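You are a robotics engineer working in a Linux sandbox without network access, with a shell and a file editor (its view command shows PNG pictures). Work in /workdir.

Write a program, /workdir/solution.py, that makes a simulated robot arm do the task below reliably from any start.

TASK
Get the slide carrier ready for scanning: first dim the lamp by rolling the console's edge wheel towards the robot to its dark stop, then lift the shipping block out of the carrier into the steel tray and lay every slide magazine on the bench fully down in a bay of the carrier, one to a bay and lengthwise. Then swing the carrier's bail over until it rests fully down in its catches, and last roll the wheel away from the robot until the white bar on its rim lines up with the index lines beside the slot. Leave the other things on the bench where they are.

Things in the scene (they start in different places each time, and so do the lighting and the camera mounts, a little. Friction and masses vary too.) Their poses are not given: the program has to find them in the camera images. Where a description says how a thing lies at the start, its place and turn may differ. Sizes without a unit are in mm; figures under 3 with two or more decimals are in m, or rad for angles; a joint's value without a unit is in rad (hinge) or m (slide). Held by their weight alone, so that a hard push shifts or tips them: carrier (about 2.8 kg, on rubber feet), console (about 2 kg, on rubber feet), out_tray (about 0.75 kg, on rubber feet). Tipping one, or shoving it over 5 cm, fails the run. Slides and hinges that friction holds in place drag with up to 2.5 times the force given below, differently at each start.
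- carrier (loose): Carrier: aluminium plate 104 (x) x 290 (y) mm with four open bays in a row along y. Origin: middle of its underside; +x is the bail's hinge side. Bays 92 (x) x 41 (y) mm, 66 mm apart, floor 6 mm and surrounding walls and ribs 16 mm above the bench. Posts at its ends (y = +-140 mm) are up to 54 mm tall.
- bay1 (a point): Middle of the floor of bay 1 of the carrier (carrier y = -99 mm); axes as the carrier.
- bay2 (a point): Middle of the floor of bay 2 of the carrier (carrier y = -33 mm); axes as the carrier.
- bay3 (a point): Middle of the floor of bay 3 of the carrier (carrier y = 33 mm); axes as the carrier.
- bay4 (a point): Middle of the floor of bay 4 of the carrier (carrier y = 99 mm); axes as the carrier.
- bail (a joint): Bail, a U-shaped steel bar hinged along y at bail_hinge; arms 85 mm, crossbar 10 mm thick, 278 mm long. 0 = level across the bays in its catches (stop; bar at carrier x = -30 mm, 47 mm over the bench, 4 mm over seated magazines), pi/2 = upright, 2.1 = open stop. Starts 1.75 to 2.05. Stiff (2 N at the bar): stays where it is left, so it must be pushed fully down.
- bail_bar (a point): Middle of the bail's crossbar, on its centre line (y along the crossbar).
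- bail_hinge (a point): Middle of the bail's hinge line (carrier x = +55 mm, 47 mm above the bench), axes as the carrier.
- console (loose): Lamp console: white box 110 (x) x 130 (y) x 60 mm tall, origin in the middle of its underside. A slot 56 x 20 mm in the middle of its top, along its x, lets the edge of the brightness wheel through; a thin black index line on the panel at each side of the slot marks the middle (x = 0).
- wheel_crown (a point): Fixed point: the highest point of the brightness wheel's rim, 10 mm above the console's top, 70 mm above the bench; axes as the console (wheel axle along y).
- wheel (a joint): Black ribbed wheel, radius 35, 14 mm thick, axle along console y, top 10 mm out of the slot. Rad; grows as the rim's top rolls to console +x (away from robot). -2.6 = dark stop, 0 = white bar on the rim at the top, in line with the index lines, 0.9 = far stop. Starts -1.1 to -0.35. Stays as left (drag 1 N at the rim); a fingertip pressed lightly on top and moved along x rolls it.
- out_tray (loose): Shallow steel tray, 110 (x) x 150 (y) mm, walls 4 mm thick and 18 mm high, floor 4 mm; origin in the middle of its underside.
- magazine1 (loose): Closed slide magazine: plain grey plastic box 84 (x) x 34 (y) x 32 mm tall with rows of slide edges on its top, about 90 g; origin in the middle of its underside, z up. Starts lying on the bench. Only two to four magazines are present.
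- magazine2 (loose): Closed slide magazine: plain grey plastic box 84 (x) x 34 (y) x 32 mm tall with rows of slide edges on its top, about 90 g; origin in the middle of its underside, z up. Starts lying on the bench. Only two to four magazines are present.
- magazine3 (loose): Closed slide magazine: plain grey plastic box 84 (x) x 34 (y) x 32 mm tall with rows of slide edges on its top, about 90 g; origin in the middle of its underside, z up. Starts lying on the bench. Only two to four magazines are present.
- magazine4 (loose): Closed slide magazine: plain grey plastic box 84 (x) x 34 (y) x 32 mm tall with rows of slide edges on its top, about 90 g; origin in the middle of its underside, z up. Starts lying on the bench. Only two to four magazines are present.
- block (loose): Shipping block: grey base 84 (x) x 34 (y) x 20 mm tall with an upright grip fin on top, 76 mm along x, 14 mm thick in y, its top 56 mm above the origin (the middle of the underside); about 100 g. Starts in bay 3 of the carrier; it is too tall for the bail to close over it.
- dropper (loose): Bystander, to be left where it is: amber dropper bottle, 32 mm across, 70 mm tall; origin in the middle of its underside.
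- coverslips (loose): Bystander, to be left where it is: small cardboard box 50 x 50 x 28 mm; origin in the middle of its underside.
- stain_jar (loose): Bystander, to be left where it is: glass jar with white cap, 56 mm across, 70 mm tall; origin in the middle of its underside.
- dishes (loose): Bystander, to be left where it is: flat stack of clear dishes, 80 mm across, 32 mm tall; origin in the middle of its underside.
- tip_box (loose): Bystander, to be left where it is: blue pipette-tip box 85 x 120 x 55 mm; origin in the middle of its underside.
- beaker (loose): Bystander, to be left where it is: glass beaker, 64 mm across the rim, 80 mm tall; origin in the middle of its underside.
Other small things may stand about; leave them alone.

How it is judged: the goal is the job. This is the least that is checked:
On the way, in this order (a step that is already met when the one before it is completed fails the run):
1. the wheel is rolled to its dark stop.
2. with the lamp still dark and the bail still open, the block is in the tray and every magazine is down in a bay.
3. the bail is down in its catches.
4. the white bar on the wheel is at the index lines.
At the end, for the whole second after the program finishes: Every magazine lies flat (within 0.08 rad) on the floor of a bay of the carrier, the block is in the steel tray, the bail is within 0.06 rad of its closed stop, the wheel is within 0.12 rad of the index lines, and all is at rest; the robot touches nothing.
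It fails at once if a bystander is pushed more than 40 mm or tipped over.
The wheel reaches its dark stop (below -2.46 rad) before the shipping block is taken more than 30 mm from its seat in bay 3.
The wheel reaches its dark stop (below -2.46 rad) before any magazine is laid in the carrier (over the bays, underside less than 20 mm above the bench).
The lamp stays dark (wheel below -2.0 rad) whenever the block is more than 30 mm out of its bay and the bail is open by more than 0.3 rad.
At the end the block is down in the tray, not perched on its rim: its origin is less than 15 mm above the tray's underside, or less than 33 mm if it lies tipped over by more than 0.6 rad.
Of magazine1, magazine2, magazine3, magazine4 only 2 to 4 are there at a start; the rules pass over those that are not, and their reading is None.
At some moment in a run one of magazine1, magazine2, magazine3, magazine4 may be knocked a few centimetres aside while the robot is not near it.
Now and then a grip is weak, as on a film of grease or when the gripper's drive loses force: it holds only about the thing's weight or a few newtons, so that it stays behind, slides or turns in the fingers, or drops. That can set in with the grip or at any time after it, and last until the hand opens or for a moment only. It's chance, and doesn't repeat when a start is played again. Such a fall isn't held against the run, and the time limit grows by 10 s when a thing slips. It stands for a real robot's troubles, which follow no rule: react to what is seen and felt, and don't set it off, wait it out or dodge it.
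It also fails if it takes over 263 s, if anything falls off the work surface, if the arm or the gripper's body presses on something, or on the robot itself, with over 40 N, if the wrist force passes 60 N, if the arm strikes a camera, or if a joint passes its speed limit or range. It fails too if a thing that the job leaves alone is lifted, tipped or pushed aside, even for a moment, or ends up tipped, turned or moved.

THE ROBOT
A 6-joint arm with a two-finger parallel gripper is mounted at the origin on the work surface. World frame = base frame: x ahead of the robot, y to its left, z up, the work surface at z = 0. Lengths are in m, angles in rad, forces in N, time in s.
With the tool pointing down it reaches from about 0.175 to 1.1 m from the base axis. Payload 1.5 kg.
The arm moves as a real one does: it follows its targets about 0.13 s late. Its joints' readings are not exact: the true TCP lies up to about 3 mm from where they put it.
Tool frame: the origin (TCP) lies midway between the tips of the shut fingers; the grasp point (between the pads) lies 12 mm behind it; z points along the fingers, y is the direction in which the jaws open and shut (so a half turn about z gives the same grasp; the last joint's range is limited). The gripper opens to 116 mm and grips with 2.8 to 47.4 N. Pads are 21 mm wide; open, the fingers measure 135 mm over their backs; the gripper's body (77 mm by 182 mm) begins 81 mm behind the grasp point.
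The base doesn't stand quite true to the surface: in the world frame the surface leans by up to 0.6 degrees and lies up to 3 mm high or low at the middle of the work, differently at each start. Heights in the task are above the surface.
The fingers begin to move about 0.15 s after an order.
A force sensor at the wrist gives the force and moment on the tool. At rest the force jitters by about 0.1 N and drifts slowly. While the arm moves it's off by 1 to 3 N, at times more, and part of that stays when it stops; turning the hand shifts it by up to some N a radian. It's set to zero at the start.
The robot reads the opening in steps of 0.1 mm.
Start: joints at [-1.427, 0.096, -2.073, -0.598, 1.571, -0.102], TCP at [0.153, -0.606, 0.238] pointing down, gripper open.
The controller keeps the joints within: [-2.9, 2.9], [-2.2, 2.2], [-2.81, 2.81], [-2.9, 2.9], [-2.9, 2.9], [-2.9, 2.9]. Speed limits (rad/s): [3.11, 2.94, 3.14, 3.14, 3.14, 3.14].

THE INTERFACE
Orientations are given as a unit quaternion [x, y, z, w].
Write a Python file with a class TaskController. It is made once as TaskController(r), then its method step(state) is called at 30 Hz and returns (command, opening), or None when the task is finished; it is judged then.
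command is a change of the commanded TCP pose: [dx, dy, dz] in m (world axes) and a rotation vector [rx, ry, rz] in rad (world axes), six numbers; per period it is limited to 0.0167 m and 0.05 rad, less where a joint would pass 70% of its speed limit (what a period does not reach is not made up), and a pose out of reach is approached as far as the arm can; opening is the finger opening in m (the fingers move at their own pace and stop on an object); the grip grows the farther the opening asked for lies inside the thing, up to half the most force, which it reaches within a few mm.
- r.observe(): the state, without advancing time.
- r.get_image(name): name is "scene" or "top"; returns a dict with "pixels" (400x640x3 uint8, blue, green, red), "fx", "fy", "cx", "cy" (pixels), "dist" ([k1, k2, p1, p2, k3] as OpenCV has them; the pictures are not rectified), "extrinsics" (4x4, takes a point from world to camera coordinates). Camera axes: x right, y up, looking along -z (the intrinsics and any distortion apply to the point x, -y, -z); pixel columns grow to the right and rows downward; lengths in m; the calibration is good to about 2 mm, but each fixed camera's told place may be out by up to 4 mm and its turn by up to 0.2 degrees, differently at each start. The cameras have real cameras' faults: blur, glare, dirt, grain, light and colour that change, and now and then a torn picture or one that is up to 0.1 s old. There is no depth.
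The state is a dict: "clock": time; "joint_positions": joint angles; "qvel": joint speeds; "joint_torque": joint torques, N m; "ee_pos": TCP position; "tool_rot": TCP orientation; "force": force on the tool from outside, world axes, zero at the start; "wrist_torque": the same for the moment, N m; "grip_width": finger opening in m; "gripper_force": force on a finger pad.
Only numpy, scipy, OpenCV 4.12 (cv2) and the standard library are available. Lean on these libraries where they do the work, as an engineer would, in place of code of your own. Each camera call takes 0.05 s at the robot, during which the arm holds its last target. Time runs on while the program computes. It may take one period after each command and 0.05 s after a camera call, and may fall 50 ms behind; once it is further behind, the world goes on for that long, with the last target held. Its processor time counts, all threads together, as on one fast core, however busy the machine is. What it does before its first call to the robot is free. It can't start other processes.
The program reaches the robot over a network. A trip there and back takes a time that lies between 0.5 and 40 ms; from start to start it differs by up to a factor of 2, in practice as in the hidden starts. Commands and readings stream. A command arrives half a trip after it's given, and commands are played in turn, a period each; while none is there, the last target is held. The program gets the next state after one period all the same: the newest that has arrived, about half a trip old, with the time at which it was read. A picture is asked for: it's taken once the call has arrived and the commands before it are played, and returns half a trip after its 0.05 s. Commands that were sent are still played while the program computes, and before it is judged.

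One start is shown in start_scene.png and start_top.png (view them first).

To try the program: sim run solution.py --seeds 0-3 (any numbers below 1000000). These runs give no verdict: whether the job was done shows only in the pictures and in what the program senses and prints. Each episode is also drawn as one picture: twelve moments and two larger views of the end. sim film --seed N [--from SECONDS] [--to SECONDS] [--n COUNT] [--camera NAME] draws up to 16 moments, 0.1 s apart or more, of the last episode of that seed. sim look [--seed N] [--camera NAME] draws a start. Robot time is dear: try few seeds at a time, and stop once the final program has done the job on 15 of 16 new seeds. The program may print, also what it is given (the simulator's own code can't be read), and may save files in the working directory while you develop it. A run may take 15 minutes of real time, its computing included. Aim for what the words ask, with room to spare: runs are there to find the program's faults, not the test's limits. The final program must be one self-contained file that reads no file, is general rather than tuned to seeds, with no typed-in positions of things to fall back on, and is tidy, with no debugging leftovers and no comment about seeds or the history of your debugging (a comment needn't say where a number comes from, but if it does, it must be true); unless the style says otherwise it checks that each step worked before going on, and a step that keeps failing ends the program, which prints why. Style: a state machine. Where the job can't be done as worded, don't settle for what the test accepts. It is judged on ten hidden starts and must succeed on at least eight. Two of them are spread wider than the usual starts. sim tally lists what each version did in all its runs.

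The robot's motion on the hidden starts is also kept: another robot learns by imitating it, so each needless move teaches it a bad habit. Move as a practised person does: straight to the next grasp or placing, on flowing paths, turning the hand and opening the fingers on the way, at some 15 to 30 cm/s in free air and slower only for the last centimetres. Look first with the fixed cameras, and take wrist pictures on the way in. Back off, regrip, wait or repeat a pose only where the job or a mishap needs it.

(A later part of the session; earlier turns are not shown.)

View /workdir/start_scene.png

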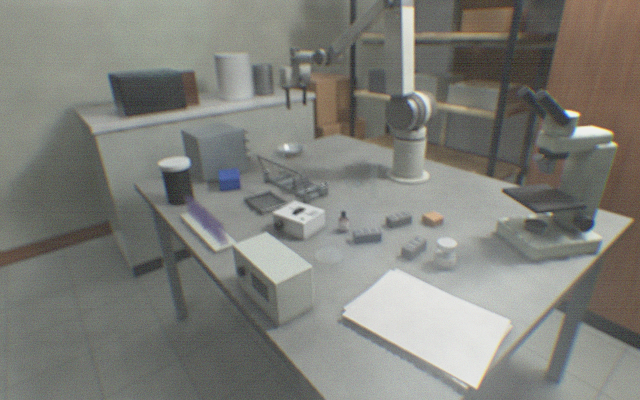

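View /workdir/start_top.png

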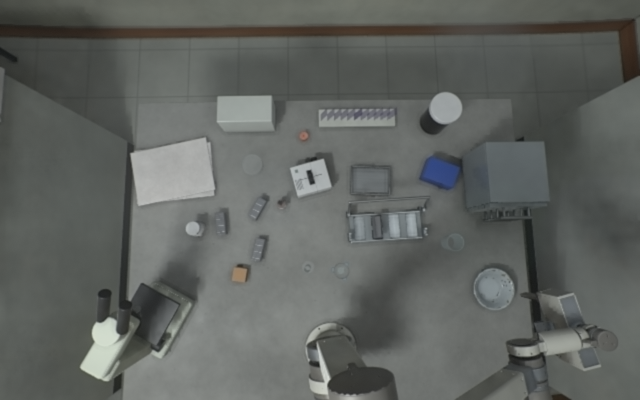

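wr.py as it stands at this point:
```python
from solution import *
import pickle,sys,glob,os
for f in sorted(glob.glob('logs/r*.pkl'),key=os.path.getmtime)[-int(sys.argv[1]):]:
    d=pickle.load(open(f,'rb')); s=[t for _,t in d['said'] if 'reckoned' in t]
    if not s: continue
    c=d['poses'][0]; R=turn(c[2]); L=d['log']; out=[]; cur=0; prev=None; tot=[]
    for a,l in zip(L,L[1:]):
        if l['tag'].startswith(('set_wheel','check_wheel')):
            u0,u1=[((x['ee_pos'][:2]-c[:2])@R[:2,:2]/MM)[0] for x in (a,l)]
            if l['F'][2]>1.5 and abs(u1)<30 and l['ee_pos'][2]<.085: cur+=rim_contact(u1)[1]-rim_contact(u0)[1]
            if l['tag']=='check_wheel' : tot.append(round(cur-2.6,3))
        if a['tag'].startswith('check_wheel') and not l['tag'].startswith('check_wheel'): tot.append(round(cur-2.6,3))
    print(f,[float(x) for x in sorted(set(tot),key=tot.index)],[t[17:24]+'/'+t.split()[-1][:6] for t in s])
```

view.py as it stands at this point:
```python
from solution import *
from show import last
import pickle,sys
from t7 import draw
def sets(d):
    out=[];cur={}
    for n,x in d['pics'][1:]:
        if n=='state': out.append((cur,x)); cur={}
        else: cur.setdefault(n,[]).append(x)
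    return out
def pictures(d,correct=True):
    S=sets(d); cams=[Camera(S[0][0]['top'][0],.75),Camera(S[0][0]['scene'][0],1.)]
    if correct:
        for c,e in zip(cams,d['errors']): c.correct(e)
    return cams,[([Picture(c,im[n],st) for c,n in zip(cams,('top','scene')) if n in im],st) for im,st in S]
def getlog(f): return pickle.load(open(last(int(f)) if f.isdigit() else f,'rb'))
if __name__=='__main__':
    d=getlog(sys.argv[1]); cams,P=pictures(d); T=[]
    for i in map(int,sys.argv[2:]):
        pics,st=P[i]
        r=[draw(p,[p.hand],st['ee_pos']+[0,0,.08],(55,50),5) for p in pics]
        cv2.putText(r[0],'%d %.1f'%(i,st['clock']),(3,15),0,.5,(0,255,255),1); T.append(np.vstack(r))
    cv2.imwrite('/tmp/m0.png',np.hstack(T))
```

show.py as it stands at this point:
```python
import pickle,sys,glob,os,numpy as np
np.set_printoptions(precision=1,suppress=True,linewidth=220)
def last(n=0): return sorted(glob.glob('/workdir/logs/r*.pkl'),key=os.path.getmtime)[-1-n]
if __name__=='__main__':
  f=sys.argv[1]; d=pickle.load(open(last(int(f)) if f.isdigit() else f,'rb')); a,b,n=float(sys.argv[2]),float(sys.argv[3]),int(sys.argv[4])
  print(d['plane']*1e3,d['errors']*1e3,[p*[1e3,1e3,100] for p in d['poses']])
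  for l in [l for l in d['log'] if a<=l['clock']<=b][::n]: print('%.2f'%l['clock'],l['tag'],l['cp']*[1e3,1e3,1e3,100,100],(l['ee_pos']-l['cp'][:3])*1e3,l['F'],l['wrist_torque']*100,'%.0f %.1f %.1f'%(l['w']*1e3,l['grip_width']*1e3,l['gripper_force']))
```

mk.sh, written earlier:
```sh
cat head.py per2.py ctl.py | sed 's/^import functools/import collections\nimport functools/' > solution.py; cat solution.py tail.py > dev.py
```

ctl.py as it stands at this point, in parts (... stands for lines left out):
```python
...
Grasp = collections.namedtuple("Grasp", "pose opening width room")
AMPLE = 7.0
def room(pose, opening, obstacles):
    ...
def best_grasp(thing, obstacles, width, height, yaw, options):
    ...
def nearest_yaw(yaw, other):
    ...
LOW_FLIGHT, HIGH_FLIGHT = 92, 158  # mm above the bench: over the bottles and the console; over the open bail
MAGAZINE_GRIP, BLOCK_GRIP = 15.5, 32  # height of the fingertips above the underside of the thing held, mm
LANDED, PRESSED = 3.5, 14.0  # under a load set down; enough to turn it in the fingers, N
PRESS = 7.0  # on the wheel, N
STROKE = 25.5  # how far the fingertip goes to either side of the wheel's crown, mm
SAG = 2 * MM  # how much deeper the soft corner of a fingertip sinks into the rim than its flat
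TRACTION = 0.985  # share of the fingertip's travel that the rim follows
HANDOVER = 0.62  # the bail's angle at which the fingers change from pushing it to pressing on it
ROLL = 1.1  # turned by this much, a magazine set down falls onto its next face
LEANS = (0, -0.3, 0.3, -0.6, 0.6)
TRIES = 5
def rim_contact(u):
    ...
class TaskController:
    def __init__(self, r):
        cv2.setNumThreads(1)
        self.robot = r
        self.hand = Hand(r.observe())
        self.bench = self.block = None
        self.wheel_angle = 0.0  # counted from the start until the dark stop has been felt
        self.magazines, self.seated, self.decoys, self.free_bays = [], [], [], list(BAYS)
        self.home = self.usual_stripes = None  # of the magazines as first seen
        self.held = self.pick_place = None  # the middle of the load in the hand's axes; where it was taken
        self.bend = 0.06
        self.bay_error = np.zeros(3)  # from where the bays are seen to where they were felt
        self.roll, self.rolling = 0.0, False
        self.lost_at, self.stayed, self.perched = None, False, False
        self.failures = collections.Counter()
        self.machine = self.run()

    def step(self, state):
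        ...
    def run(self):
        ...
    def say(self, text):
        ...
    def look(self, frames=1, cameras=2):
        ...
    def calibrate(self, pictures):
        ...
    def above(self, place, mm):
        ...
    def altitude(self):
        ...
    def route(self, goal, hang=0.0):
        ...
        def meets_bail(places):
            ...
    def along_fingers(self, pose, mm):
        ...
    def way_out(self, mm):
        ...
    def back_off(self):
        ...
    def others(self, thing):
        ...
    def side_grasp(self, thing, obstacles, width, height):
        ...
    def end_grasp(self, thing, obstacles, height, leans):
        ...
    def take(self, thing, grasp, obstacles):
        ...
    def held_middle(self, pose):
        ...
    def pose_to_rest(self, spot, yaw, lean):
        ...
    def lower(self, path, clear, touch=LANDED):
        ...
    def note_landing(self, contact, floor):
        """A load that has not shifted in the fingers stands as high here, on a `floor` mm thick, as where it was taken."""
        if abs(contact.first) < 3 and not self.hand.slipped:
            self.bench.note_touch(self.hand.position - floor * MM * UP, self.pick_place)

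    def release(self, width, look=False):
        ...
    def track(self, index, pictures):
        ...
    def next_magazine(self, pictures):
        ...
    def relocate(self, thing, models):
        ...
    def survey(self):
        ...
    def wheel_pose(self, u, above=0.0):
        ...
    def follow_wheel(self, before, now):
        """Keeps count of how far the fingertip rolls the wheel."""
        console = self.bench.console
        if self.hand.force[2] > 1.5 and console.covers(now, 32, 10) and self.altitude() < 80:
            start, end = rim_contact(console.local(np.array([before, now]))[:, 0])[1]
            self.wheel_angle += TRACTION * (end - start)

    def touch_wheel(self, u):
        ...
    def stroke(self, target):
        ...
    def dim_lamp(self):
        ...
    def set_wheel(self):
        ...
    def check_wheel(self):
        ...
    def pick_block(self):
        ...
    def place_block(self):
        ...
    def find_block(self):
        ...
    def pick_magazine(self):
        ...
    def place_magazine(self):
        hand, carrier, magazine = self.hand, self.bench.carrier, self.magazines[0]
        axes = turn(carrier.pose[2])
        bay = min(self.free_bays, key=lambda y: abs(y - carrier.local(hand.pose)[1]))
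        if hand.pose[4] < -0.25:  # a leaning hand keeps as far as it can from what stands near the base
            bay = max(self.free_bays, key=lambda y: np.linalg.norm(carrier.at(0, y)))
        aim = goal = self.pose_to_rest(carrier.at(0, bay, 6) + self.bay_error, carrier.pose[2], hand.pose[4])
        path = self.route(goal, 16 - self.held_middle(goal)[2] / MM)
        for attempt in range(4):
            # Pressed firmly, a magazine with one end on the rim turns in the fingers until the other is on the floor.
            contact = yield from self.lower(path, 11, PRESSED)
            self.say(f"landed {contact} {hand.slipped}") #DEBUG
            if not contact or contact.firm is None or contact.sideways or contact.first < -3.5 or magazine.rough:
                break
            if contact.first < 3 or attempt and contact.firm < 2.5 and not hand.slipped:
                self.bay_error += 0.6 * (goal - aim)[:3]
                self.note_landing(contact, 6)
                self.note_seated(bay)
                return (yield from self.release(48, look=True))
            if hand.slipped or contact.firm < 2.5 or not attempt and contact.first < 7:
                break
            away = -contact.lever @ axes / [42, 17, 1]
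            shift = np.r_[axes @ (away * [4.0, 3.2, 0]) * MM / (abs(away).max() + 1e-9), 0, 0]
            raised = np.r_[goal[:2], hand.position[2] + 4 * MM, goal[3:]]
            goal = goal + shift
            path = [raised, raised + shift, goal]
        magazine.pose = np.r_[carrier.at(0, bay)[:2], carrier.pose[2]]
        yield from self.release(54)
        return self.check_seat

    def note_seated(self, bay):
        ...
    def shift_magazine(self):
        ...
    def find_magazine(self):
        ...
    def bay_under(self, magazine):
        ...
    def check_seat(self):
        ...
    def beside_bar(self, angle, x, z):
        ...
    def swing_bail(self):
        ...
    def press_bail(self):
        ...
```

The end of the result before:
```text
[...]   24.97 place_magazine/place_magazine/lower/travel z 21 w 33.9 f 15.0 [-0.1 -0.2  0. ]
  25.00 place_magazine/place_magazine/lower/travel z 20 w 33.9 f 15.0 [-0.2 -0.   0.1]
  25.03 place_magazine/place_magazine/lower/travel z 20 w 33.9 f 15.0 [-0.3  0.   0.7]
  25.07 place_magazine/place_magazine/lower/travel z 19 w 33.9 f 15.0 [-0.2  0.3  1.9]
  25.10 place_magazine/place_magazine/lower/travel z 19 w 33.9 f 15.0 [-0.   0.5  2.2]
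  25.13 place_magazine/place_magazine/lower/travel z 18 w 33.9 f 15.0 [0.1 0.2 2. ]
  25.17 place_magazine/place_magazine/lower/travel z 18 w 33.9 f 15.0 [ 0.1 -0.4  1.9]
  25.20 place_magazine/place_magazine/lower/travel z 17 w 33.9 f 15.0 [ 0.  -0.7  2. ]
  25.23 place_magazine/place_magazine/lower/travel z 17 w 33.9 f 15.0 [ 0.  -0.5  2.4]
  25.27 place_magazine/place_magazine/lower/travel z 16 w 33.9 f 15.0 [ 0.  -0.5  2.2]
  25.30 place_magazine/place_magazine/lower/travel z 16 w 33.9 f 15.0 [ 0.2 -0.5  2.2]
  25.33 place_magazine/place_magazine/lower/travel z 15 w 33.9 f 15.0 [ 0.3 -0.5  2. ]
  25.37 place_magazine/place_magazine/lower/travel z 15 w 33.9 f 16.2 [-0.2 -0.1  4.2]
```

```bash
cd /workdir && cat > fl.sh <<'E'
sed -e 's/np\.float64//g; s/np\.//g; s/array//g; s/_)/)/' -e 's/\([0-9]\.[0-9][0-9][0-9]\)[0-9]*/\1/g' | grep -v 'width 33.9\|(56, 34, 7.5) lean 0.0\|printed:'
E
sim run dev.py --seeds 116-119 | sh fl.sh
```

```text
seed 116: ran (65.74 s, 1.39 s of it while the program computed)
  peaks (forces smoothed over 0.04 s; joint_speed as a share of its limit): {'wrist_N': 21.97, 'joint_speed': 0.48}
       0.2 s  found 3 magazines; the bail stands at 1.75 rad
       9.9 s  the wheel met its dark stop after 2.24 rad
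      18.7 s  landed Contact(first=(-1.241), lever=([ 0.028, -0.017,  0.        ]), firm=(-1.241), sideways=False) False
      18.7 s  the block is in the tray
      25.8 s  landed Contact(first=(9.895), lever=([ 0.046,  0.002, -0.        ]), firm=(4.476), sideways=False) False
      27.0 s  landed Contact(first=(4.106), lever=([-0.029, -0.006,  0.        ]), firm=(1.595), sideways=False) False
      27.0 s  a magazine is down in bay 4
      36.4 s  landed Contact(first=(0.358), lever=([-0.016, -0.016 ,  0.        ]), firm=(0.358), sideways=False) False
      36.4 s  a magazine is down in bay 3
      47.8 s  landed Contact(first=(0.022), lever=([-0.011,  0.007,  0.        ]), firm=(0.022), sideways=False) False
      47.8 s  a magazine is down in bay 2
      53.0 s  bail +1.4
      53.0 s  the bail is down in its catches
      61.0 s  wheel reckoned at +0.056, seen at 0.098
      61.0 s  check_wheel: the white bar is +0.10 rad off
      64.3 s  wheel reckoned at -0.010, seen at -0.026
      64.3 s  done
    logs/r223921_19471.pkl
seed 117: ran (52.41 s, 1.16 s of it while the program computed)
  peaks (forces smoothed over 0.04 s; joint_speed as a share of its limit): {'wrist_N': 22.83, 'joint_speed': 0.34}
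       0.2 s  found 2 magazines; the bail stands at 1.93 rad
       9.4 s  the wheel met its dark stop after 1.93 rad
      17.1 s  landed Contact(first=(-1.316), lever=([ 0.032,  0.027, -0.        ]), firm=(-1.316), sideways=False) False
      17.1 s  the block is in the tray
      26.4 s  landed Contact(first=(-1.210), lever=([ 0.001,  0.005, -0.        ]), firm=(-2.107), sideways=False) True
      26.4 s  a magazine is down in bay 4
      34.8 s  landed Contact(first=(-1.097), lever=([ 0.000,  0.005, -0.        ]), firm=(-1.097), sideways=False) False
      34.8 s  a magazine is down in bay 3
      40.2 s  bail +0.9
      40.2 s  the bail is down in its catches
      47.7 s  wheel reckoned at +0.021, seen at 0.120
      47.7 s  check_wheel: the white bar is +0.12 rad off
      50.9 s  wheel reckoned at +0.000, seen at -0.000
      50.9 s  done
    logs/r223910_19473.pkl
seed 118: ran (68.69 s, 1.3 s of it while the program computed)
  peaks (forces smoothed over 0.04 s; joint_speed as a share of its limit): {'wrist_N': 25.5, 'joint_speed': 0.36}
       0.2 s  found 3 magazines; the bail stands at 1.93 rad
      10.1 s  the wheel met its dark stop after 2.01 rad
      17.9 s  landed Contact(first=(0.458), lever=([-0.003,  0.006,  0.        ]), firm=(0.458), sideways=False) False
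      17.9 s  the block is in the tray
      25.9 s  landed Contact(first=(8.337), lever=([ 0.046, -0.001,  0.        ]), firm=(2.877), sideways=False) False
      27.0 s  landed Contact(first=(2.500), lever=([-0.036,  0.005,  0.        ]), firm=(1.737), sideways=False) False
      27.0 s  a magazine is down in bay 4
      37.4 s  landed Contact(first=(-3.128), lever=([ 0.009, -0.006,  0.        ]), firm=(-3.128), sideways=False) False
      37.4 s  a magazine is down in bay 3
      49.0 s  landed None True
      50.5 s  pinch 26.1
      50.5 s  a magazine is down in bay 2
      55.8 s  bail -0.8
      55.8 s  the bail is down in its catches
      63.9 s  wheel reckoned at -0.009, seen at 0.124
      63.9 s  check_wheel: the white bar is +0.12 rad off
      67.2 s  wheel reckoned at -0.001, seen at -0.014
      67.2 s  done
    logs/r223924_19472.pkl
seed 119: ran (60.49 s, 1.29 s of it while the program computed)
  peaks (forces smoothed over 0.04 s; joint_speed as a share of its limit): {'wrist_N': 21.84, 'joint_speed': 0.46}
       0.2 s  found 3 magazines; the bail stands at 1.87 rad
      10.0 s  the wheel met its dark stop after 2.12 rad
      17.3 s  landed Contact(first=(-1.069), lever=([-0.005, -0.001,  0.        ]), firm=(-1.069), sideways=False) False
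      17.3 s  the block is in the tray
      25.6 s  landed Contact(first=(-0.343), lever=([ 0.014, -0.020  ,  0.        ]), firm=(-1.132), sideways=False) True
      25.6 s  a magazine is down in bay 4
      29.7 s  width 34.1
      33.8 s  landed Contact(first=(-0.259), lever=([-0.000, -0.017,  0.        ]), firm=(-0.259), sideways=False) False
      33.8 s  a magazine is down in bay 3
      42.9 s  landed Contact(first=(-0.130), lever=([-0.006,  0.001,  0.        ]), firm=(-0.130), sideways=False) False
      42.9 s  a magazine is down in bay 2
      48.2 s  bail +1.6
      48.2 s  the bail is down in its catches
      55.7 s  wheel reckoned at -0.018, seen at 0.119
      55.7 s  check_wheel: the white bar is +0.12 rad off
      59.0 s  wheel reckoned at -0.017, seen at -0.028
      59.0 s  done
    logs/r223917_19470.pkl
seed 116 drawn, picture: /workdir/pics/film_88_116.png
seed 117 drawn, picture: /workdir/pics/film_88_117.png
seed 118 drawn, picture: /workdir/pics/film_88_118.png
seed 119 drawn, picture: /workdir/pics/film_88_119.png
4 run
```

```bash
cd /workdir && export OMP_NUM_THREADS=1 OPENBLAS_NUM_THREADS=1; sed -i 's/self.wheel_angle += TRACTION \* (end - start)/self.wheel_angle = max(self.wheel_angle + TRACTION * (end - start), WHEEL_DARK)/' ctl.py; sh mk.sh; python3 wr.py 4; cat > sb.py <<'E'
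from view import *
for f in sys.argv[1:]:
    d=getlog(f); cams,P=pictures(d); b=Bench(cams); b.plane=d['plane']; c=b.carrier=Thing(b,CARRIER,d['poses'][1]); b.console=Thing(b,CONSOLE,d['poses'][0]); b.light=d['light']; b.memories=[]
    L=d['log']; T=np.array([l['clock'] for l in L])
    print(f,d['poses'][1].round(3),[t.split('(')[-1][:4] for _,t in [(0,x.split('first=')[1].split(')')[0]) for _,x in d['said'] if 'first=' in x]])
    # block fit in first picture
    top=P[0][0][0]; 
    for t,x in d['said']:
        if 'down in bay' not in x: continue
        y=BAYS[4-int(x[-1])]; l=L[np.searchsorted(T,t)]; 
        res=[]
        for pics,st in P:
            if st['clock']<t+1.5 or len(pics)<2: continue
            th=Thing(b,MAGAZINE+6*MM*UP,np.r_[c.at(0,y)[:2],c.pose[2]])
            others=b.lay(np.vstack([PLATE]),c.pose)
            m=Match(pics[0],th.boxes(),pics[0].hidden,margin=3,sectors=8)
            if m.seen>.9:
                def r(p): return m.residual(np.vstack([b.lay(th.model,p),others]))
                p=settle(r,th.pose,4*MM*np.array([1,1,25]))[0]; res.append(c.local(p)-[0,y])
        print('   bay',y,'tcp',(c.local(l['ee_pos'])-[0,y]).round(1),'seen',np.round(res,1).tolist())
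E
python3 sb.py logs/r2236*.pkl logs/r2237*.pkl logs/r2239*.pkl
```

```text
logs/r223910_19473.pkl [0.167, 0.046] [' +0.021/0.1200', ' +0.000/-0.000']
logs/r223917_19470.pkl [0.122, -0.016] [' -0.018/0.1191', ' -0.017/-0.028']
logs/r223921_19471.pkl [0.189, 0.079] [' +0.056/0.0982', ' -0.010/-0.026']
logs/r223924_19472.pkl [0.17, 0.043] [' -0.009/0.1243', ' -0.001/-0.014']
logs/r223684_10558.pkl [ 0.4 -0.2 -0.1] ['-0.0', '1.19', '0.79', '0.23']
   bay 99 tcp [-0.6 -0.8] seen [[-1.8, -0.1], [-1.3, 0.4]]
   bay 33 tcp [ 0.4 -0.6] seen [[-0.2, -0.1]]
   bay -33 tcp [ 0.1 -0.7] seen []
logs/r223699_10559.pkl [ 0.4 -0.2  0. ] ['-1.4', '0.34', '0.25', '0.18', '5.67']
   bay 99 tcp [ 1.5 -1. ] seen [[8.3, -0.6], [8.0, -1.2], [6.2, -2.1], [7.2, -1.2], [6.8, -1.1]]
   bay 33 tcp [13.  -0.8] seen [[2.5, -0.2], [2.4, -0.3], [4.3, -2.9]]
   bay -33 tcp [ 0.3 -1.1] seen [[2.6, -1.9]]
   bay -99 tcp [-1.6 -0.4] seen []
logs/r223702_10560.pkl [ 0.4 -0.3  0.1] ['-0.1', '10.4', '4.67', '6.27', '10.9', '5.03', '4.07', '7.40']
   bay 99 tcp [-0.3 -1.1] seen [[1.4, 3.9], [1.7, 4.4], [1.4, 3.9], [1.4, 4.0], [1.3, 3.8]]
   bay 33 tcp [0.8 0.2] seen [[2.5, 0.9]]
   bay -33 tcp [-0.4 -0.9] seen []
logs/r223705_10561.pkl [ 0.5 -0.2  0.1] ['-1.1', '-0.4', '-0.1', '0.83', '-0.3']
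   bay 99 tcp [-2.4 -0.2] seen [[-0.7, -1.8], [-1.5, 2.8], [-2.4, 1.6], [-2.1, 3.3]]
   bay 33 tcp [ 0.4 -0.9] seen [[1.9, -1.1], [1.8, -0.3]]
   bay -33 tcp [ 1.  -1.2] seen [[3.0, -1.1]]
   bay -99 tcp [ 1.3 -2. ] seen []
logs/r223910_19473.pkl [ 0.4 -0.1 -0. ] ['-1.3', '-1.2', '-1.0']
   bay 99 tcp [-2.  -0.3] seen [[-0.5, 0.9]]
   bay 33 tcp [ 0.4 -0.5] seen []
logs/r223917_19470.pkl [ 0.5 -0.2 -0.1] ['-1.0', '-0.3', '-0.2', '-0.1']
   bay 99 tcp [-0.8  0. ] seen [[3.7, 0.7], [3.3, 0.6]]
   bay 33 tcp [-0.4 -0.4] seen [[-1.1, -0.3]]
   bay -33 tcp [ 1.2 -1.2] seen []
logs/r223921_19471.pkl [ 0.4 -0.3  0.1] ['-1.2', '9.89', '4.10', '0.35', '0.02']
   bay 99 tcp [-4.4  0.6] seen [[-2.6, 3.9], [-0.2, 2.9]]
   bay 33 tcp [-2.4 -0.1] seen [[1.7, 1.2]]
   bay -33 tcp [-3.2 -0.5] seen []
logs/r223924_19472.pkl [ 0.4 -0.3 -0.1] ['0.45', '8.33', '2.50', '-3.1']
   bay 99 tcp [-2.9 -0.7] seen [[-1.7, -1.6], [-3.0, 0.7], [-2.1, 0.3]]
   bay 33 tcp [-2.9 -0. ] seen [[0.3, 2.3]]
   bay -33 tcp [ 0.3 -0.7] seen []
```

```bash
cd /workdir && python3 - <<'E'
s=open('ctl.py').read()
def rep(a,b,n=1):
    global s
    assert s.count(a)>=1,a
    s=s.replace(a,b) if n==0 else s.replace(a,b,n)
rep("self.bay_error = np.zeros(3)  # from where the bays are seen to where they were felt","self.bay_error = np.array([-1.5, 0, 0]) * MM  # from where the bays are seen to where magazines fit them")
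rep("""            if contact.first < 3 or attempt and contact.firm < 2.5 and not hand.slipped:
                self.bay_error += 0.6 * (goal - aim)[:3]
                self.note_landing(contact, 6)
""","""            if contact.first < 3 and not attempt or attempt and contact.firm < 2.5 and not hand.slipped:
                self.bay_error[:2] += 0.6 * (goal - aim)[:2]
                if not attempt:
                    self.note_landing(contact, 6)
""")
rep("""            raised = np.r_[goal[:2], hand.position[2] + 4 * MM, goal[3:]]
            goal = goal + shift
""","""            raised = np.r_[goal[:2], hand.position[2] + 4 * MM, goal[3:]]
            goal = goal + shift
            if not attempt:  # the floor lies 10 mm below the rim that was met
                goal[2] += min(contact.first - 10, 2) * MM
""")
rep("if abs(contact.first) < 3 and not","if -4 < contact.first < 3 and not")
open('ctl.py','w').write(s)
E
sh mk.sh; sim run dev.py --seeds 120-123 | sh fl.sh
```

```text
seed 120: ran (58.96 s, 1.97 s of it while the program computed)
  peaks (forces smoothed over 0.04 s; joint_speed as a share of its limit): {'wrist_N': 20.28, 'joint_speed': 0.37}
       0.2 s  found 3 magazines; the bail stands at 1.99 rad
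      10.3 s  the wheel met its dark stop after 2.22 rad
      16.8 s  landed Contact(first=(12.076), lever=([ 0.033, -0.012,  0.        ]), firm=(12.076), sideways=False) False
      19.4 s  block found [ 0.635 -0.144  0.017] 4.0
      19.4 s  the block is in the tray
      26.5 s  landed Contact(first=(0.033), lever=([ 0.003,  0.003, -0.        ]), firm=(0.033), sideways=False) False
      26.5 s  a magazine is down in bay 4
      34.7 s  landed Contact(first=(-0.365), lever=([-0.003 , -0.010,  0.        ]), firm=(-0.584), sideways=False) False
      34.7 s  a magazine is down in bay 3
      39.3 s  width 34.2
      44.4 s  landed Contact(first=(-1.617), lever=([ 0.002, -0.009,  0.        ]), firm=(-1.617), sideways=False) False
      44.4 s  a magazine is down in bay 2
      49.8 s  bail +2.4
      49.8 s  the bail is down in its catches
      57.5 s  wheel reckoned at -0.017, seen at -0.002
      57.5 s  done
    logs/r224038_27176.pkl
seed 121: ran (89.53 s, 1.88 s of it while the program computed)
  peaks (forces smoothed over 0.04 s; joint_speed as a share of its limit): {'wrist_N': 27.07, 'joint_speed': 0.38}
       0.2 s  found 2 magazines; the bail stands at 1.77 rad
       9.6 s  the wheel met its dark stop after 2.28 rad
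      17.8 s  landed Contact(first=(-1.220), lever=([-0.020, -0.008,  0.        ]), firm=(-1.220), sideways=False) False
      17.8 s  the block is in the tray
      25.1 s  landed Contact(first=(0.735), lever=([-0.040, -0.002,  0.        ]), firm=(0.735), sideways=False) False
      25.1 s  a magazine is down in bay 4
      30.8 s  width 34.3
      36.3 s  landed Contact(first=(10.874), lever=([-0.049, -0.012,  0.        ]), firm=(4.471), sideways=False) False
      37.4 s  landed Contact(first=(3.775), lever=([ 0.009, -0.003,  0.        ]), firm=(3.458), sideways=False) False
      38.4 s  landed Contact(first=(3.670), lever=([ 0.001,  0.000, -0.        ]), firm=(3.670), sideways=False) False
      38.9 s  landed Contact(first=(6.744), lever=([ 0.033,  0.122 , -0.        ]), firm=(6.744), sideways=True) False
      40.1 s  pinch 29.6
      40.6 s  check_seat: the magazine is perched on the rim of its bay
      43.2 s  magazine found [-4. 37.] 11.0 0.51 of 0.39
      43.2 s  grasp [0. 0.] (56, 34, (7.742)) lean 0.0
      49.3 s  landed Contact(first=(5.700), lever=([ 0.011 , -0.001,  0.        ]), firm=(5.541), sideways=False) False
      50.5 s  pinch 32.4
      51.0 s  check_seat: the magazine is perched on the rim of its bay
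      53.6 s  magazine found [-0. 33.] 12 0.50 of 0.39
      53.6 s  grasp [0. 0.] (56, 34, 11.0) lean 0.0
      57.7 s  moving the magazine to where there is room
      65.6 s  magazine found [102. 601.] 0.0 0.48 of 0.39
      74.5 s  landed Contact(first=(1.830), lever=([-0.029, -0.016,  0.        ]), firm=(1.830), sideways=False) False
      74.5 s  a magazine is down in bay 3
      80.1 s  bail +1.5
      80.1 s  the bail is down in its catches
      88.0 s  wheel reckoned at -0.035, seen at -0.030
      88.0 s  done
    logs/r224066_27178.pkl
seed 122: ran (57.99 s, 1.32 s of it while the program computed)
  peaks (forces smoothed over 0.04 s; joint_speed as a share of its limit): {'wrist_N': 18.76, 'joint_speed': 0.33}
       0.2 s  found 3 magazines; the bail stands at 1.93 rad
       9.6 s  the wheel met its dark stop after 2.09 rad
      17.3 s  landed Contact(first=(-0.674), lever=([ 0.001, -0.024,  0.        ]), firm=(-0.674), sideways=False) False
      17.3 s  the block is in the tray
      25.5 s  landed Contact(first=(0.942), lever=([ 0.005, -0.000,  0.        ]), firm=(0.942), sideways=False) False
      25.5 s  a magazine is down in bay 4
      33.7 s  landed Contact(first=(1.353), lever=([-0.016, -0.028,  0.        ]), firm=(1.353), sideways=False) False
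      33.7 s  a magazine is down in bay 3
      43.3 s  landed Contact(first=(0.530), lever=([ 0.000, -0.000,  0.        ]), firm=(0.530), sideways=False) False
      43.3 s  a magazine is down in bay 2
      48.8 s  bail +1.1
      48.8 s  the bail is down in its catches
      56.5 s  wheel reckoned at -0.054, seen at -0.023
      56.5 s  done
    logs/r224032_27180.pkl
seed 123: ran (60.53 s, 1.37 s of it while the program computed)
  peaks (forces smoothed over 0.04 s; joint_speed as a share of its limit): {'wrist_N': 21.97, 'joint_speed': 0.3}
       0.2 s  found 3 magazines; the bail stands at 1.93 rad
       9.8 s  the wheel met its dark stop after 2.25 rad
      17.9 s  landed Contact(first=(-0.822), lever=([ 0.022, -0.001,  0.        ]), firm=(-0.822), sideways=False) False
      17.9 s  the block is in the tray
      25.3 s  landed Contact(first=(0.835), lever=([-0.004, -0.021,  0.        ]), firm=(0.835), sideways=False) False
      25.3 s  a magazine is down in bay 4
      34.5 s  landed Contact(first=(0.977), lever=([-0.004, -0.010,  0.        ]), firm=(0.977), sideways=False) False
      34.5 s  a magazine is down in bay 3
      39.8 s  width 34.1
      45.5 s  landed Contact(first=(0.592), lever=([-0.008,  0.014,  0.        ]), firm=(0.592), sideways=False) False
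      45.5 s  a magazine is down in bay 2
      51.0 s  bail +1.3
      51.0 s  the bail is down in its catches
      59.1 s  wheel reckoned at -0.030, seen at -0.015
      59.1 s  done
    logs/r224037_27181.pkl
seed 120 drawn, picture: /workdir/pics/film_92_120.png
seed 121 drawn, picture: /workdir/pics/film_92_121.png
seed 122 drawn, picture: /workdir/pics/film_92_122.png
seed 123 drawn, picture: /workdir/pics/film_92_123.png
4 run
```

```bash
cd /workdir && export OMP_NUM_THREADS=1 OPENBLAS_NUM_THREADS=1; cat > v6.py <<'E'
from view import *
d=getlog(sys.argv[1]); cams,P=pictures(d); b=Bench(cams); b.plane=d['plane']; c=Thing(b,CARRIER,d['poses'][1]); print([(i,round(s['clock'],1)) for i,(p,s) in enumerate(P)], np.round(d['poses'],3))
m=Thing(b,MAGAZINE,d['poses'][int(sys.argv[2])])
T=[np.vstack([draw(p,[m.boxes()] if i=='0' and k else [],m.at(0,0,20),(25,22),6) for p in P[int(i)][0]]) for k,i in enumerate(sys.argv[3].split(','))]
U=[np.vstack([draw(p,[],c.at(0,50,20),(25,22),6) for p in P[int(i)][0]]) for i in sys.argv[4].split(',')]
cv2.imwrite('/tmp/m0.png',np.vstack([np.hstack(T),np.hstack(U)]))
E
python3 v6.py logs/r224066_27178.pkl 4 0,0,3,4,5 5,6,7,8,10; python3 show.py logs/r224066_27178.pkl 29.8 31.6 2; python3 show.py logs/r224037_27181.pkl 0 0 1;  python3 show.py logs/r224038_27176.pkl 12.5 17 3
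```

View /tmp/m0.png

```text
[(0, 0.2), (1, 14.2), (2, 18.0), (3, 21.3), (4, 25.3), (5, 30.7), (6, 43.4), (7, 47.5), (8, 53.8), (9, 57.6), (10, 65.8), (11, 69.1), (12, 88.1)] [[ 0.6  0.1  0.1]
 [ 0.4 -0.3  0. ]
 [ 0.6 -0.3  0. ]
 [ 0.5 -0.1 -0.4]
 [ 0.4 -0.3  0. ]]
[-1.8 -1.3  5.4] [[ 2.5  3.  -0.3 -1.3  1.5 -3.2]
 [ 1.5 -2.1 -1.3  0.2  1.2 -2.3]] [array([629.3,  62.5,  11. ]), array([ 392.7, -301.4,    1.2]), array([ 570.9, -257.7,    1.7]), array([489.4, -51.9, -38.1]), array([ 401.3, -264.8,    1.2])]
29.82 pick_magazine/take/travel [414.7 462.9  25.5  48.4   0. ] [ 0.1 -0.3  5.2] [ 0.  -0.1  0.3] [ 0.1 -0.5  1.1] 56 56.0 0.0
29.89 pick_magazine/take/travel [414.7 462.9  23.8  48.4   0. ] [ 0.  -0.4  5. ] [ 0.  -0.  -0.1] [ 1.9 -1.9  0.3] 56 56.0 0.0
29.96 pick_magazine/take/travel [414.7 462.9  22.1  48.4   0. ] [-0.1 -0.5  4.9] [ 0.2 -0.1  0.1] [ 1.  -0.8 -0.4] 56 56.0 0.0
30.02 pick_magazine/take/travel [414.7 462.9  20.3  48.4   0. ] [-0.2 -0.6  4.8] [ 0.1 -0.2  0.1] [ 3.1 -2.2  0.4] 56 56.0 0.0
30.09 pick_magazine/take/travel [414.7 462.9  18.6  48.4   0. ] [-0.3 -0.7  4.7] [0.1 0.  0.1] [ 1.2 -1.3  0.9] 56 56.0 0.0
30.16 pick_magazine/take/travel [414.7 462.9  16.9  48.4   0. ] [-0.4 -0.9  4.6] [-0.  -0.1 -0.1] [ 2.1 -1.5  1.9] 56 56.0 0.0
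30.23 pick_magazine/take/travel [414.7 462.9  15.8  48.4   0. ] [-0.5 -0.9  3.8] [ 0.1 -0.1 -0.2] [ 0.8 -0.2  1.1] 56 56.0 0.0
30.29 pick_magazine/take/travel [414.7 462.9  15.8  48.4   0. ] [-0.6 -1.1  2. ] [ 0.3 -0.3 -0.2] [ 2.7 -1.5  0.4] 56 56.0 0.0
30.36 pick_magazine/take/travel [414.7 462.9  15.8  48.4   0. ] [-0.8 -1.2  0.5] [-0.1  0.  -0.4] [ 1.3 -0.8  1.1] 56 56.0 0.0
30.43 pick_magazine/take/wait [414.7 462.9  15.8  48.4   0. ] [-0.9 -1.3 -0.1] [-0.1  0.  -0. ] [ 2.5 -2.9  1.9] 25 56.0 0.0
30.49 pick_magazine/take/wait [414.7 462.9  15.8  48.4   0. ] [-0.9 -1.3 -0.1] [0.1 0.  0.1] [ 1.7 -1.3  1.2] 25 56.0 0.0
30.56 pick_magazine/take/wait [414.7 462.9  15.8  48.4   0. ] [-0.8 -1.3 -0.1] [-0. -0.  0.] [1.5 0.5 0.2] 25 56.0 0.0
30.73 pick_magazine/take/fingers_still [414.7 462.9  15.8  48.4   0. ] [-0.8 -1.2 -0.1] [ 0.1 -0.  -0. ] [ 0.4 -1.8  1.1] 25 40.7 0.0
30.80 pick_magazine/take/fingers_still [414.7 462.9  15.8  48.4   0. ] [-0.8 -1.3 -0.1] [-0.1  0.1  0.2] [2.5 0.4 2.4] 25 34.3 23.2
30.87 place_magazine/place_magazine/lower/travel [414.7 462.9  17.9  48.4   0. ] [-0.8 -1.3 -2.2] [0.1 0.  0. ] [ 1.3 -1.5  1.6] 25 34.3 23.1
30.93 place_magazine/place_magazine/lower/travel [414.7 462.9  23.6  48.4   0. ] [-0.8 -1.3 -7.8] [ 0.2 -0.1 -0.1] [ 2.3 -0.9  0.2] 25 34.3 23.1
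31.00 place_magazine/place_magazine/lower/travel [414.7 462.9  32.8  48.4   0. ] [ -0.8  -1.2 -16.7] [-0.2 -0.4 -1.6] [-1.7  1.6  0.2] 25 34.3 23.2
31.07 place_magazine/place_magazine/lower/travel [414.7 462.9  45.5  48.4   0. ] [ -0.8  -1.3 -26.5] [ 0.2  0.3 -1.4] [ 2.6 -1.5  1.8] 25 34.3 23.2
31.13 place_magazine/place_magazine/lower/travel [414.7 462.9  61.7  48.4   0. ] [ -1.   -1.5 -35.4] [ 0.2  0.4 -1.1] [ 1.  -1.7  1.7] 25 34.3 23.2
31.20 place_magazine/place_magazine/lower/travel [414.7 462.9  80.3  48.3   0. ] [ -0.5  -1.  -41.9] [ 0.4 -0.1 -1.1] [ 4.2 -2.5  2. ] 25 34.3 23.2
31.27 place_magazine/place_magazine/lower/travel [414.7 462.9  98.9  48.1   0. ] [ -0.4  -1.  -45.4] [-0.1 -0.1  0.8] [ 1.4 -4.1  0.6] 25 34.3 23.2
31.33 place_magazine/place_magazine/lower/travel [414.7 462.9 117.4  47.8   0. ] [ -1.   -1.4 -46.7] [ 0.5 -0.   0.7] [ 1.9 -2.5  1.4] 25 34.3 23.2
31.40 place_magazine/place_magazine/lower/travel [414.9 461.  133.4  47.4   0. ] [ -1.8  -0.1 -44.6] [0.6 0.1 0.9] [ 1.9 -0.   0.4] 25 34.3 23.2
31.47 place_magazine/place_magazine/lower/travel [415.2 456.4 146.8  47.    0. ] [ -2.1   4.5 -39.2] [0.1 0.2 0.1] [ 2.4 -2.7  0.7] 25 34.3 23.2
31.53 place_magazine/place_magazine/lower/travel [415.7 449.  157.7  46.6   0. ] [ -2.6  11.9 -32.2] [0.2 0.  0.2] [ 3.6 -3.4  2.2] 25 34.3 23.2
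31.60 place_magazine/place_magazine/lower/travel [416.5 438.7 165.7  46.1   0. ] [ -3.9  20.6 -24.9] [-0.1  0.3 -0.2] [ 9.6  1.5 -0.7] 25 34.3 23.2
[ 0.2 -4.7  4.3] [[-1.3 -0.4 -0.1  1.8 -0.2  1.9]
 [ 0.4  1.2 -3.3  0.1  0.8 -2.3]] [array([654. , 123.2, -15.5]), array([ 407.5, -295. ,   -7.5]), array([ 651.4, -260.3,    2.9]), array([411.7, 228.4,  21.3]), array([511.4, -37.8,  15.6]), array([502.3, 400.5,  66.4])]
0.00 survey [ 152.6 -605.6  237.7 -132.4    0. ] [0. 0. 0.] [0. 0. 0.] [0.1 0.6 0.5] 116 116.1 0.0
[-5.5  4.1 -5.9] [[ 0.7  2.6 -0.1 -2.3 -0.2 -0.1]
 [ 0.7  2.6 -1.6 -0.2  0.4 -0.9]] [array([660.8, 105.2,  -1.8]), array([ 470.3, -169.2,    3.7]), array([ 632.4, -141.7,    3.3]), array([455.1, 218.5, -33.5]), array([473.1, 113.5,  17.1]), array([347. , 335.3,  51.1])]
12.53 pick_block/take/travel [ 469.3 -136.1   64.     3.7    0. ] [-0.4  1.5  4.9] [ 0.2  0.1 -0.2] [ 1.5 -1.5  0.4] 36 36.0 0.0
12.62 pick_block/take/travel [ 469.4 -136.5   61.5    3.7    0. ] [-0.2  0.8  4.7] [ 0.1  0.2 -0.2] [ 1.1 -0.5 -0.2] 36 36.0 0.0
12.72 pick_block/take/travel [ 469.4 -136.8   58.9    3.7    0. ] [-0.   0.3  4.8] [0.  0.4 0.2] [-0.3 -0.9 -0.8] 36 36.0 0.0
12.82 pick_block/take/travel [ 469.4 -136.9   56.3    3.7    0. ] [ 0.1 -0.1  4.9] [0.1 0.4 0.3] [ 0.9 -1.   0.7] 36 36.0 0.0
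12.93 pick_block/take/travel [ 469.4 -136.9   53.7    3.7    0. ] [ 0.1 -0.3  4.9] [-0.2  0.1  0. ] [ 1.  -0.5  0.6] 36 36.0 0.0
13.03 pick_block/take/travel [ 469.4 -136.9   51.2    3.7    0. ] [ 0.2 -0.5  4.9] [ 0.1  0.1 -0.2] [ 0.3 -2.2 -0.3] 36 36.0 0.0
13.12 pick_block/take/travel [ 469.4 -136.9   48.6    3.7    0. ] [ 0.3 -0.5  5. ] [ 0.1  0.1 -0.1] [ 1.2 -0.7 -0.3] 36 36.0 0.0
13.22 pick_block/take/travel [ 469.4 -136.9   46.     3.7    0. ] [ 0.4 -0.6  5. ] [ 0.3 -0.1 -0.1] [0.4 0.3 0.2] 36 36.0 0.0
13.32 pick_block/take/travel [ 469.4 -136.9   43.4    3.7    0. ] [ 0.4 -0.6  5. ] [-0.2  0.2 -0.1] [ 0.9 -0.3 -0.5] 36 36.0 0.0
13.43 pick_block/take/travel [ 469.4 -136.9   40.8    3.7    0. ] [ 0.4 -0.6  5. ] [-0.4  0.3 -0.2] [ 1.7 -0.6  0.9] 36 36.0 0.0
13.53 pick_block/take/travel [ 469.4 -136.9   39.8    3.7    0. ] [ 0.4 -0.6  3.4] [ 0.1  0.1 -0. ] [ 0.3 -2.2  0.2] 36 36.0 0.0
13.62 pick_block/take/travel [ 469.4 -136.9   39.8    3.7    0. ] [ 0.2 -0.5  1.2] [-0.   0.  -0.2] [-0.3 -2.4  0.5] 36 36.0 0.0
13.72 pick_block/take/wait [ 469.4 -136.9   39.8    3.7    0. ] [ 0.1 -0.5  0.6] [-0.1 -0.1 -0. ] [ 1.9 -2.  -0.8] 5 36.0 0.0
13.82 pick_block/take/wait [ 469.4 -136.9   39.8    3.7    0. ] [ 0.2 -0.6  0.6] [-0.   0.1  0.1] [ 1.1 -1.1 -1.2] 5 36.0 0.0
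14.03 pick_block/take/fingers_still [ 469.4 -136.9   39.8    3.7    0. ] [ 0.3 -0.6  0.7] [ 0.1 -0.1 -0. ] [ 1.2 -1.2  0.3] 5 16.5 0.0
14.13 place_block/lower/travel [ 469.4 -136.9   41.9    3.7    0. ] [ 0.2 -0.6 -1.4] [ 0.  -0.2 -0.3] [-0.7 -3.   1. ] 5 13.9 23.7
14.23 place_block/lower/travel [ 469.4 -136.9   51.6    3.7    0. ] [  0.2  -0.6 -11.1] [-0.1 -0.  -1.4] [ 1.5  0.3 -0.7] 5 13.9 23.7
14.33 place_block/lower/travel [ 469.4 -136.9   69.2    3.7    0. ] [ -0.3  -0.3 -25.2] [-0.1  0.4 -1.5] [ 0.7 -1.8 -0.9] 5 13.9 23.7
14.43 place_block/lower/travel [ 469.4 -136.9   94.5    3.7    0. ] [ -1.3   0.1 -38.5] [ 0.2 -0.4 -1.2] [-2.  -1.7 -0.3] 5 13.9 23.7
14.53 place_block/lower/travel [ 469.4 -136.9  122.3    3.7    0. ] [ -2.7   0.7 -46.6] [-0.2  0.  -0.4] [2.1 1.2 1. ] 5 13.9 23.7
14.63 place_block/lower/travel [ 470.6 -136.9  148.     3.7    0. ] [ -3.8   0.7 -45.8] [-0.1  0.   1.1] [ 1.6  0.  -0.1] 5 13.9 23.7
14.73 place_block/lower/travel [ 477.4 -137.2  168.2    3.6    0. ] [ -9.1   0.3 -37.2] [ 0.1 -0.3  0. ] [ 3.   2.  -0.1] 5 13.9 23.7
14.83 place_block/lower/travel [ 490.5 -137.6  182.4    3.6    0. ] [-18.3  -1.  -26.6] [-0.4 -0.2  0.5] [2.9 4.2 0.5] 5 13.9 23.7
14.93 place_block/lower/travel [ 510.  -138.3  190.5    3.6    0. ] [-29.1  -2.5 -16.3] [-0.6  0.   0.4] [-0.7  6.9  0.5] 5 13.9 23.7
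15.03 place_block/lower/travel [ 535.2 -139.1  192.4    3.5    0. ] [-38.7  -2.9  -4.5] [-0.4  0.3 -0.1] [ 2.2  7.5 -0.3] 5 13.9 23.7
15.13 place_block/lower/travel [ 563.1 -140.1  192.4    3.5    0. ] [-44.3  -3.2   3.2] [-0.1 -0.2  0.4] [1.2 4.6 1. ] 5 13.9 23.7
15.23 place_block/lower/travel [ 588.8 -140.9  191.3    3.4    0. ] [-44.   -3.2   5.2] [-0.  -0.4 -0.1] [0.9 2.8 0.6] 5 13.9 23.7
15.33 place_block/lower/travel [ 608.9 -141.6  184.4    3.4    0. ] [-37.2  -3.6  10.7] [ 0.9 -0.6 -0.1] [ 2.2 -3.6 -1.3] 5 13.9 23.7
15.43 place_block/lower/travel [ 623.1 -142.1  171.5    3.4    0. ] [-27.6  -4.1  20.3] [1.  0.1 0.5] [-0.1 -9.6 -0.7] 5 13.9 23.7
15.53 place_block/lower/travel [ 631.  -142.4  152.6    3.3    0. ] [-18.3  -4.2  29.6] [0.4 0.1 0.3] [-1.6 -6.4 -0.2] 5 13.9 23.7
15.63 place_block/lower/travel [ 633.  -142.5  128.     3.3    0. ] [-8.2 -4.7 39.6] [0.7 0.4 0.7] [ 0.2 -6.2  0.2] 5 13.9 23.7
15.73 place_block/lower/travel [ 633.  -142.5  103.5    3.3    0. ] [-1.9 -5.1 43.4] [-0.  -0.1 -0.8] [ 3.2 -0.1  0.3] 5 13.9 23.7
15.83 place_block/lower/travel [ 633.  -142.5   86.8    3.3    0. ] [ 2.9 -6.5 38.2] [-0.6  0.5 -0.9] [-0.3 -6.   0.3] 5 13.9 23.7
15.93 place_block/lower/travel [ 633.  -142.5   75.5    3.3    0. ] [ 2.7 -6.4 27.4] [-0.9 -0.3 -0.9] [ 0.8 -0.3  0.9] 5 13.9 23.7
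16.03 place_block/lower/travel [ 633.  -142.5   67.5    3.3    0. ] [ 1.9 -6.1 19.6] [-0.3  0.5 -0.4] [ 1.4  1.2 -1.2] 5 13.9 23.7
16.13 place_block/lower/travel [ 633.  -142.5   61.5    3.3    0. ] [ 1.9 -5.3 15.1] [-0.   0.6 -0.4] [-0.2 -0.5 -1.7] 5 13.9 23.7
16.23 place_block/lower/travel [ 633.  -142.5   57.     3.3    0. ] [ 1.4 -3.5 11.5] [-0.  -0.   0.2] [ 2.2  0.3 -0.6] 5 13.9 23.7
16.33 place_block/lower/travel [ 633.  -142.5   53.4    3.3    0. ] [ 0.9 -2.   8.7] [ 0.4 -0.1  0. ] [ 1.2 -1.3 -1.1] 5 13.9 23.7
16.43 place_block/lower/travel [ 633.  -142.5   50.6    3.3    0. ] [ 0.6 -1.1  6.8] [0.  0.5 0.5] [ 0.9 -1.2  0.3] 5 13.9 23.7
16.53 place_block/lower/travel [ 633.  -142.5   48.3    3.3    0. ] [ 0.5 -0.7  5.4] [0.2 0.  0.1] [ 2.5 -0.2  0.9] 5 13.9 23.7
16.63 place_block/lower/travel [ 633.  -142.5   46.5    3.3    0. ] [ 0.4 -0.6  4.5] [-0.8 -0.1  1.2] [3.7 7.6 0.7] 5 13.9 23.7
16.73 place_block/lower/travel/ease_off/wait [ 633.  -142.5   52.1    3.3    0. ] [ 1.7 -1.1 -1.7] [-2.7  0.7 13.1] [ 5.5 23.2  1.1] 5 13.9 23.7
16.83 place_block/release/wait [ 633.  -142.5   50.4    3.3    0. ] [ 1.7 -1.   0.2] [ 0.6 -0.2  3.6] [ -6.4 -28.6  -0.2] 32 13.9 23.7
16.93 place_block/release/wait [ 633.  -142.5   50.4    3.3    0. ] [ 1.4 -0.9 -0.1] [ 0.5 -0.2  2.2] [ 0.6 -5.9 -0.6] 32 14.3 0.0
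```

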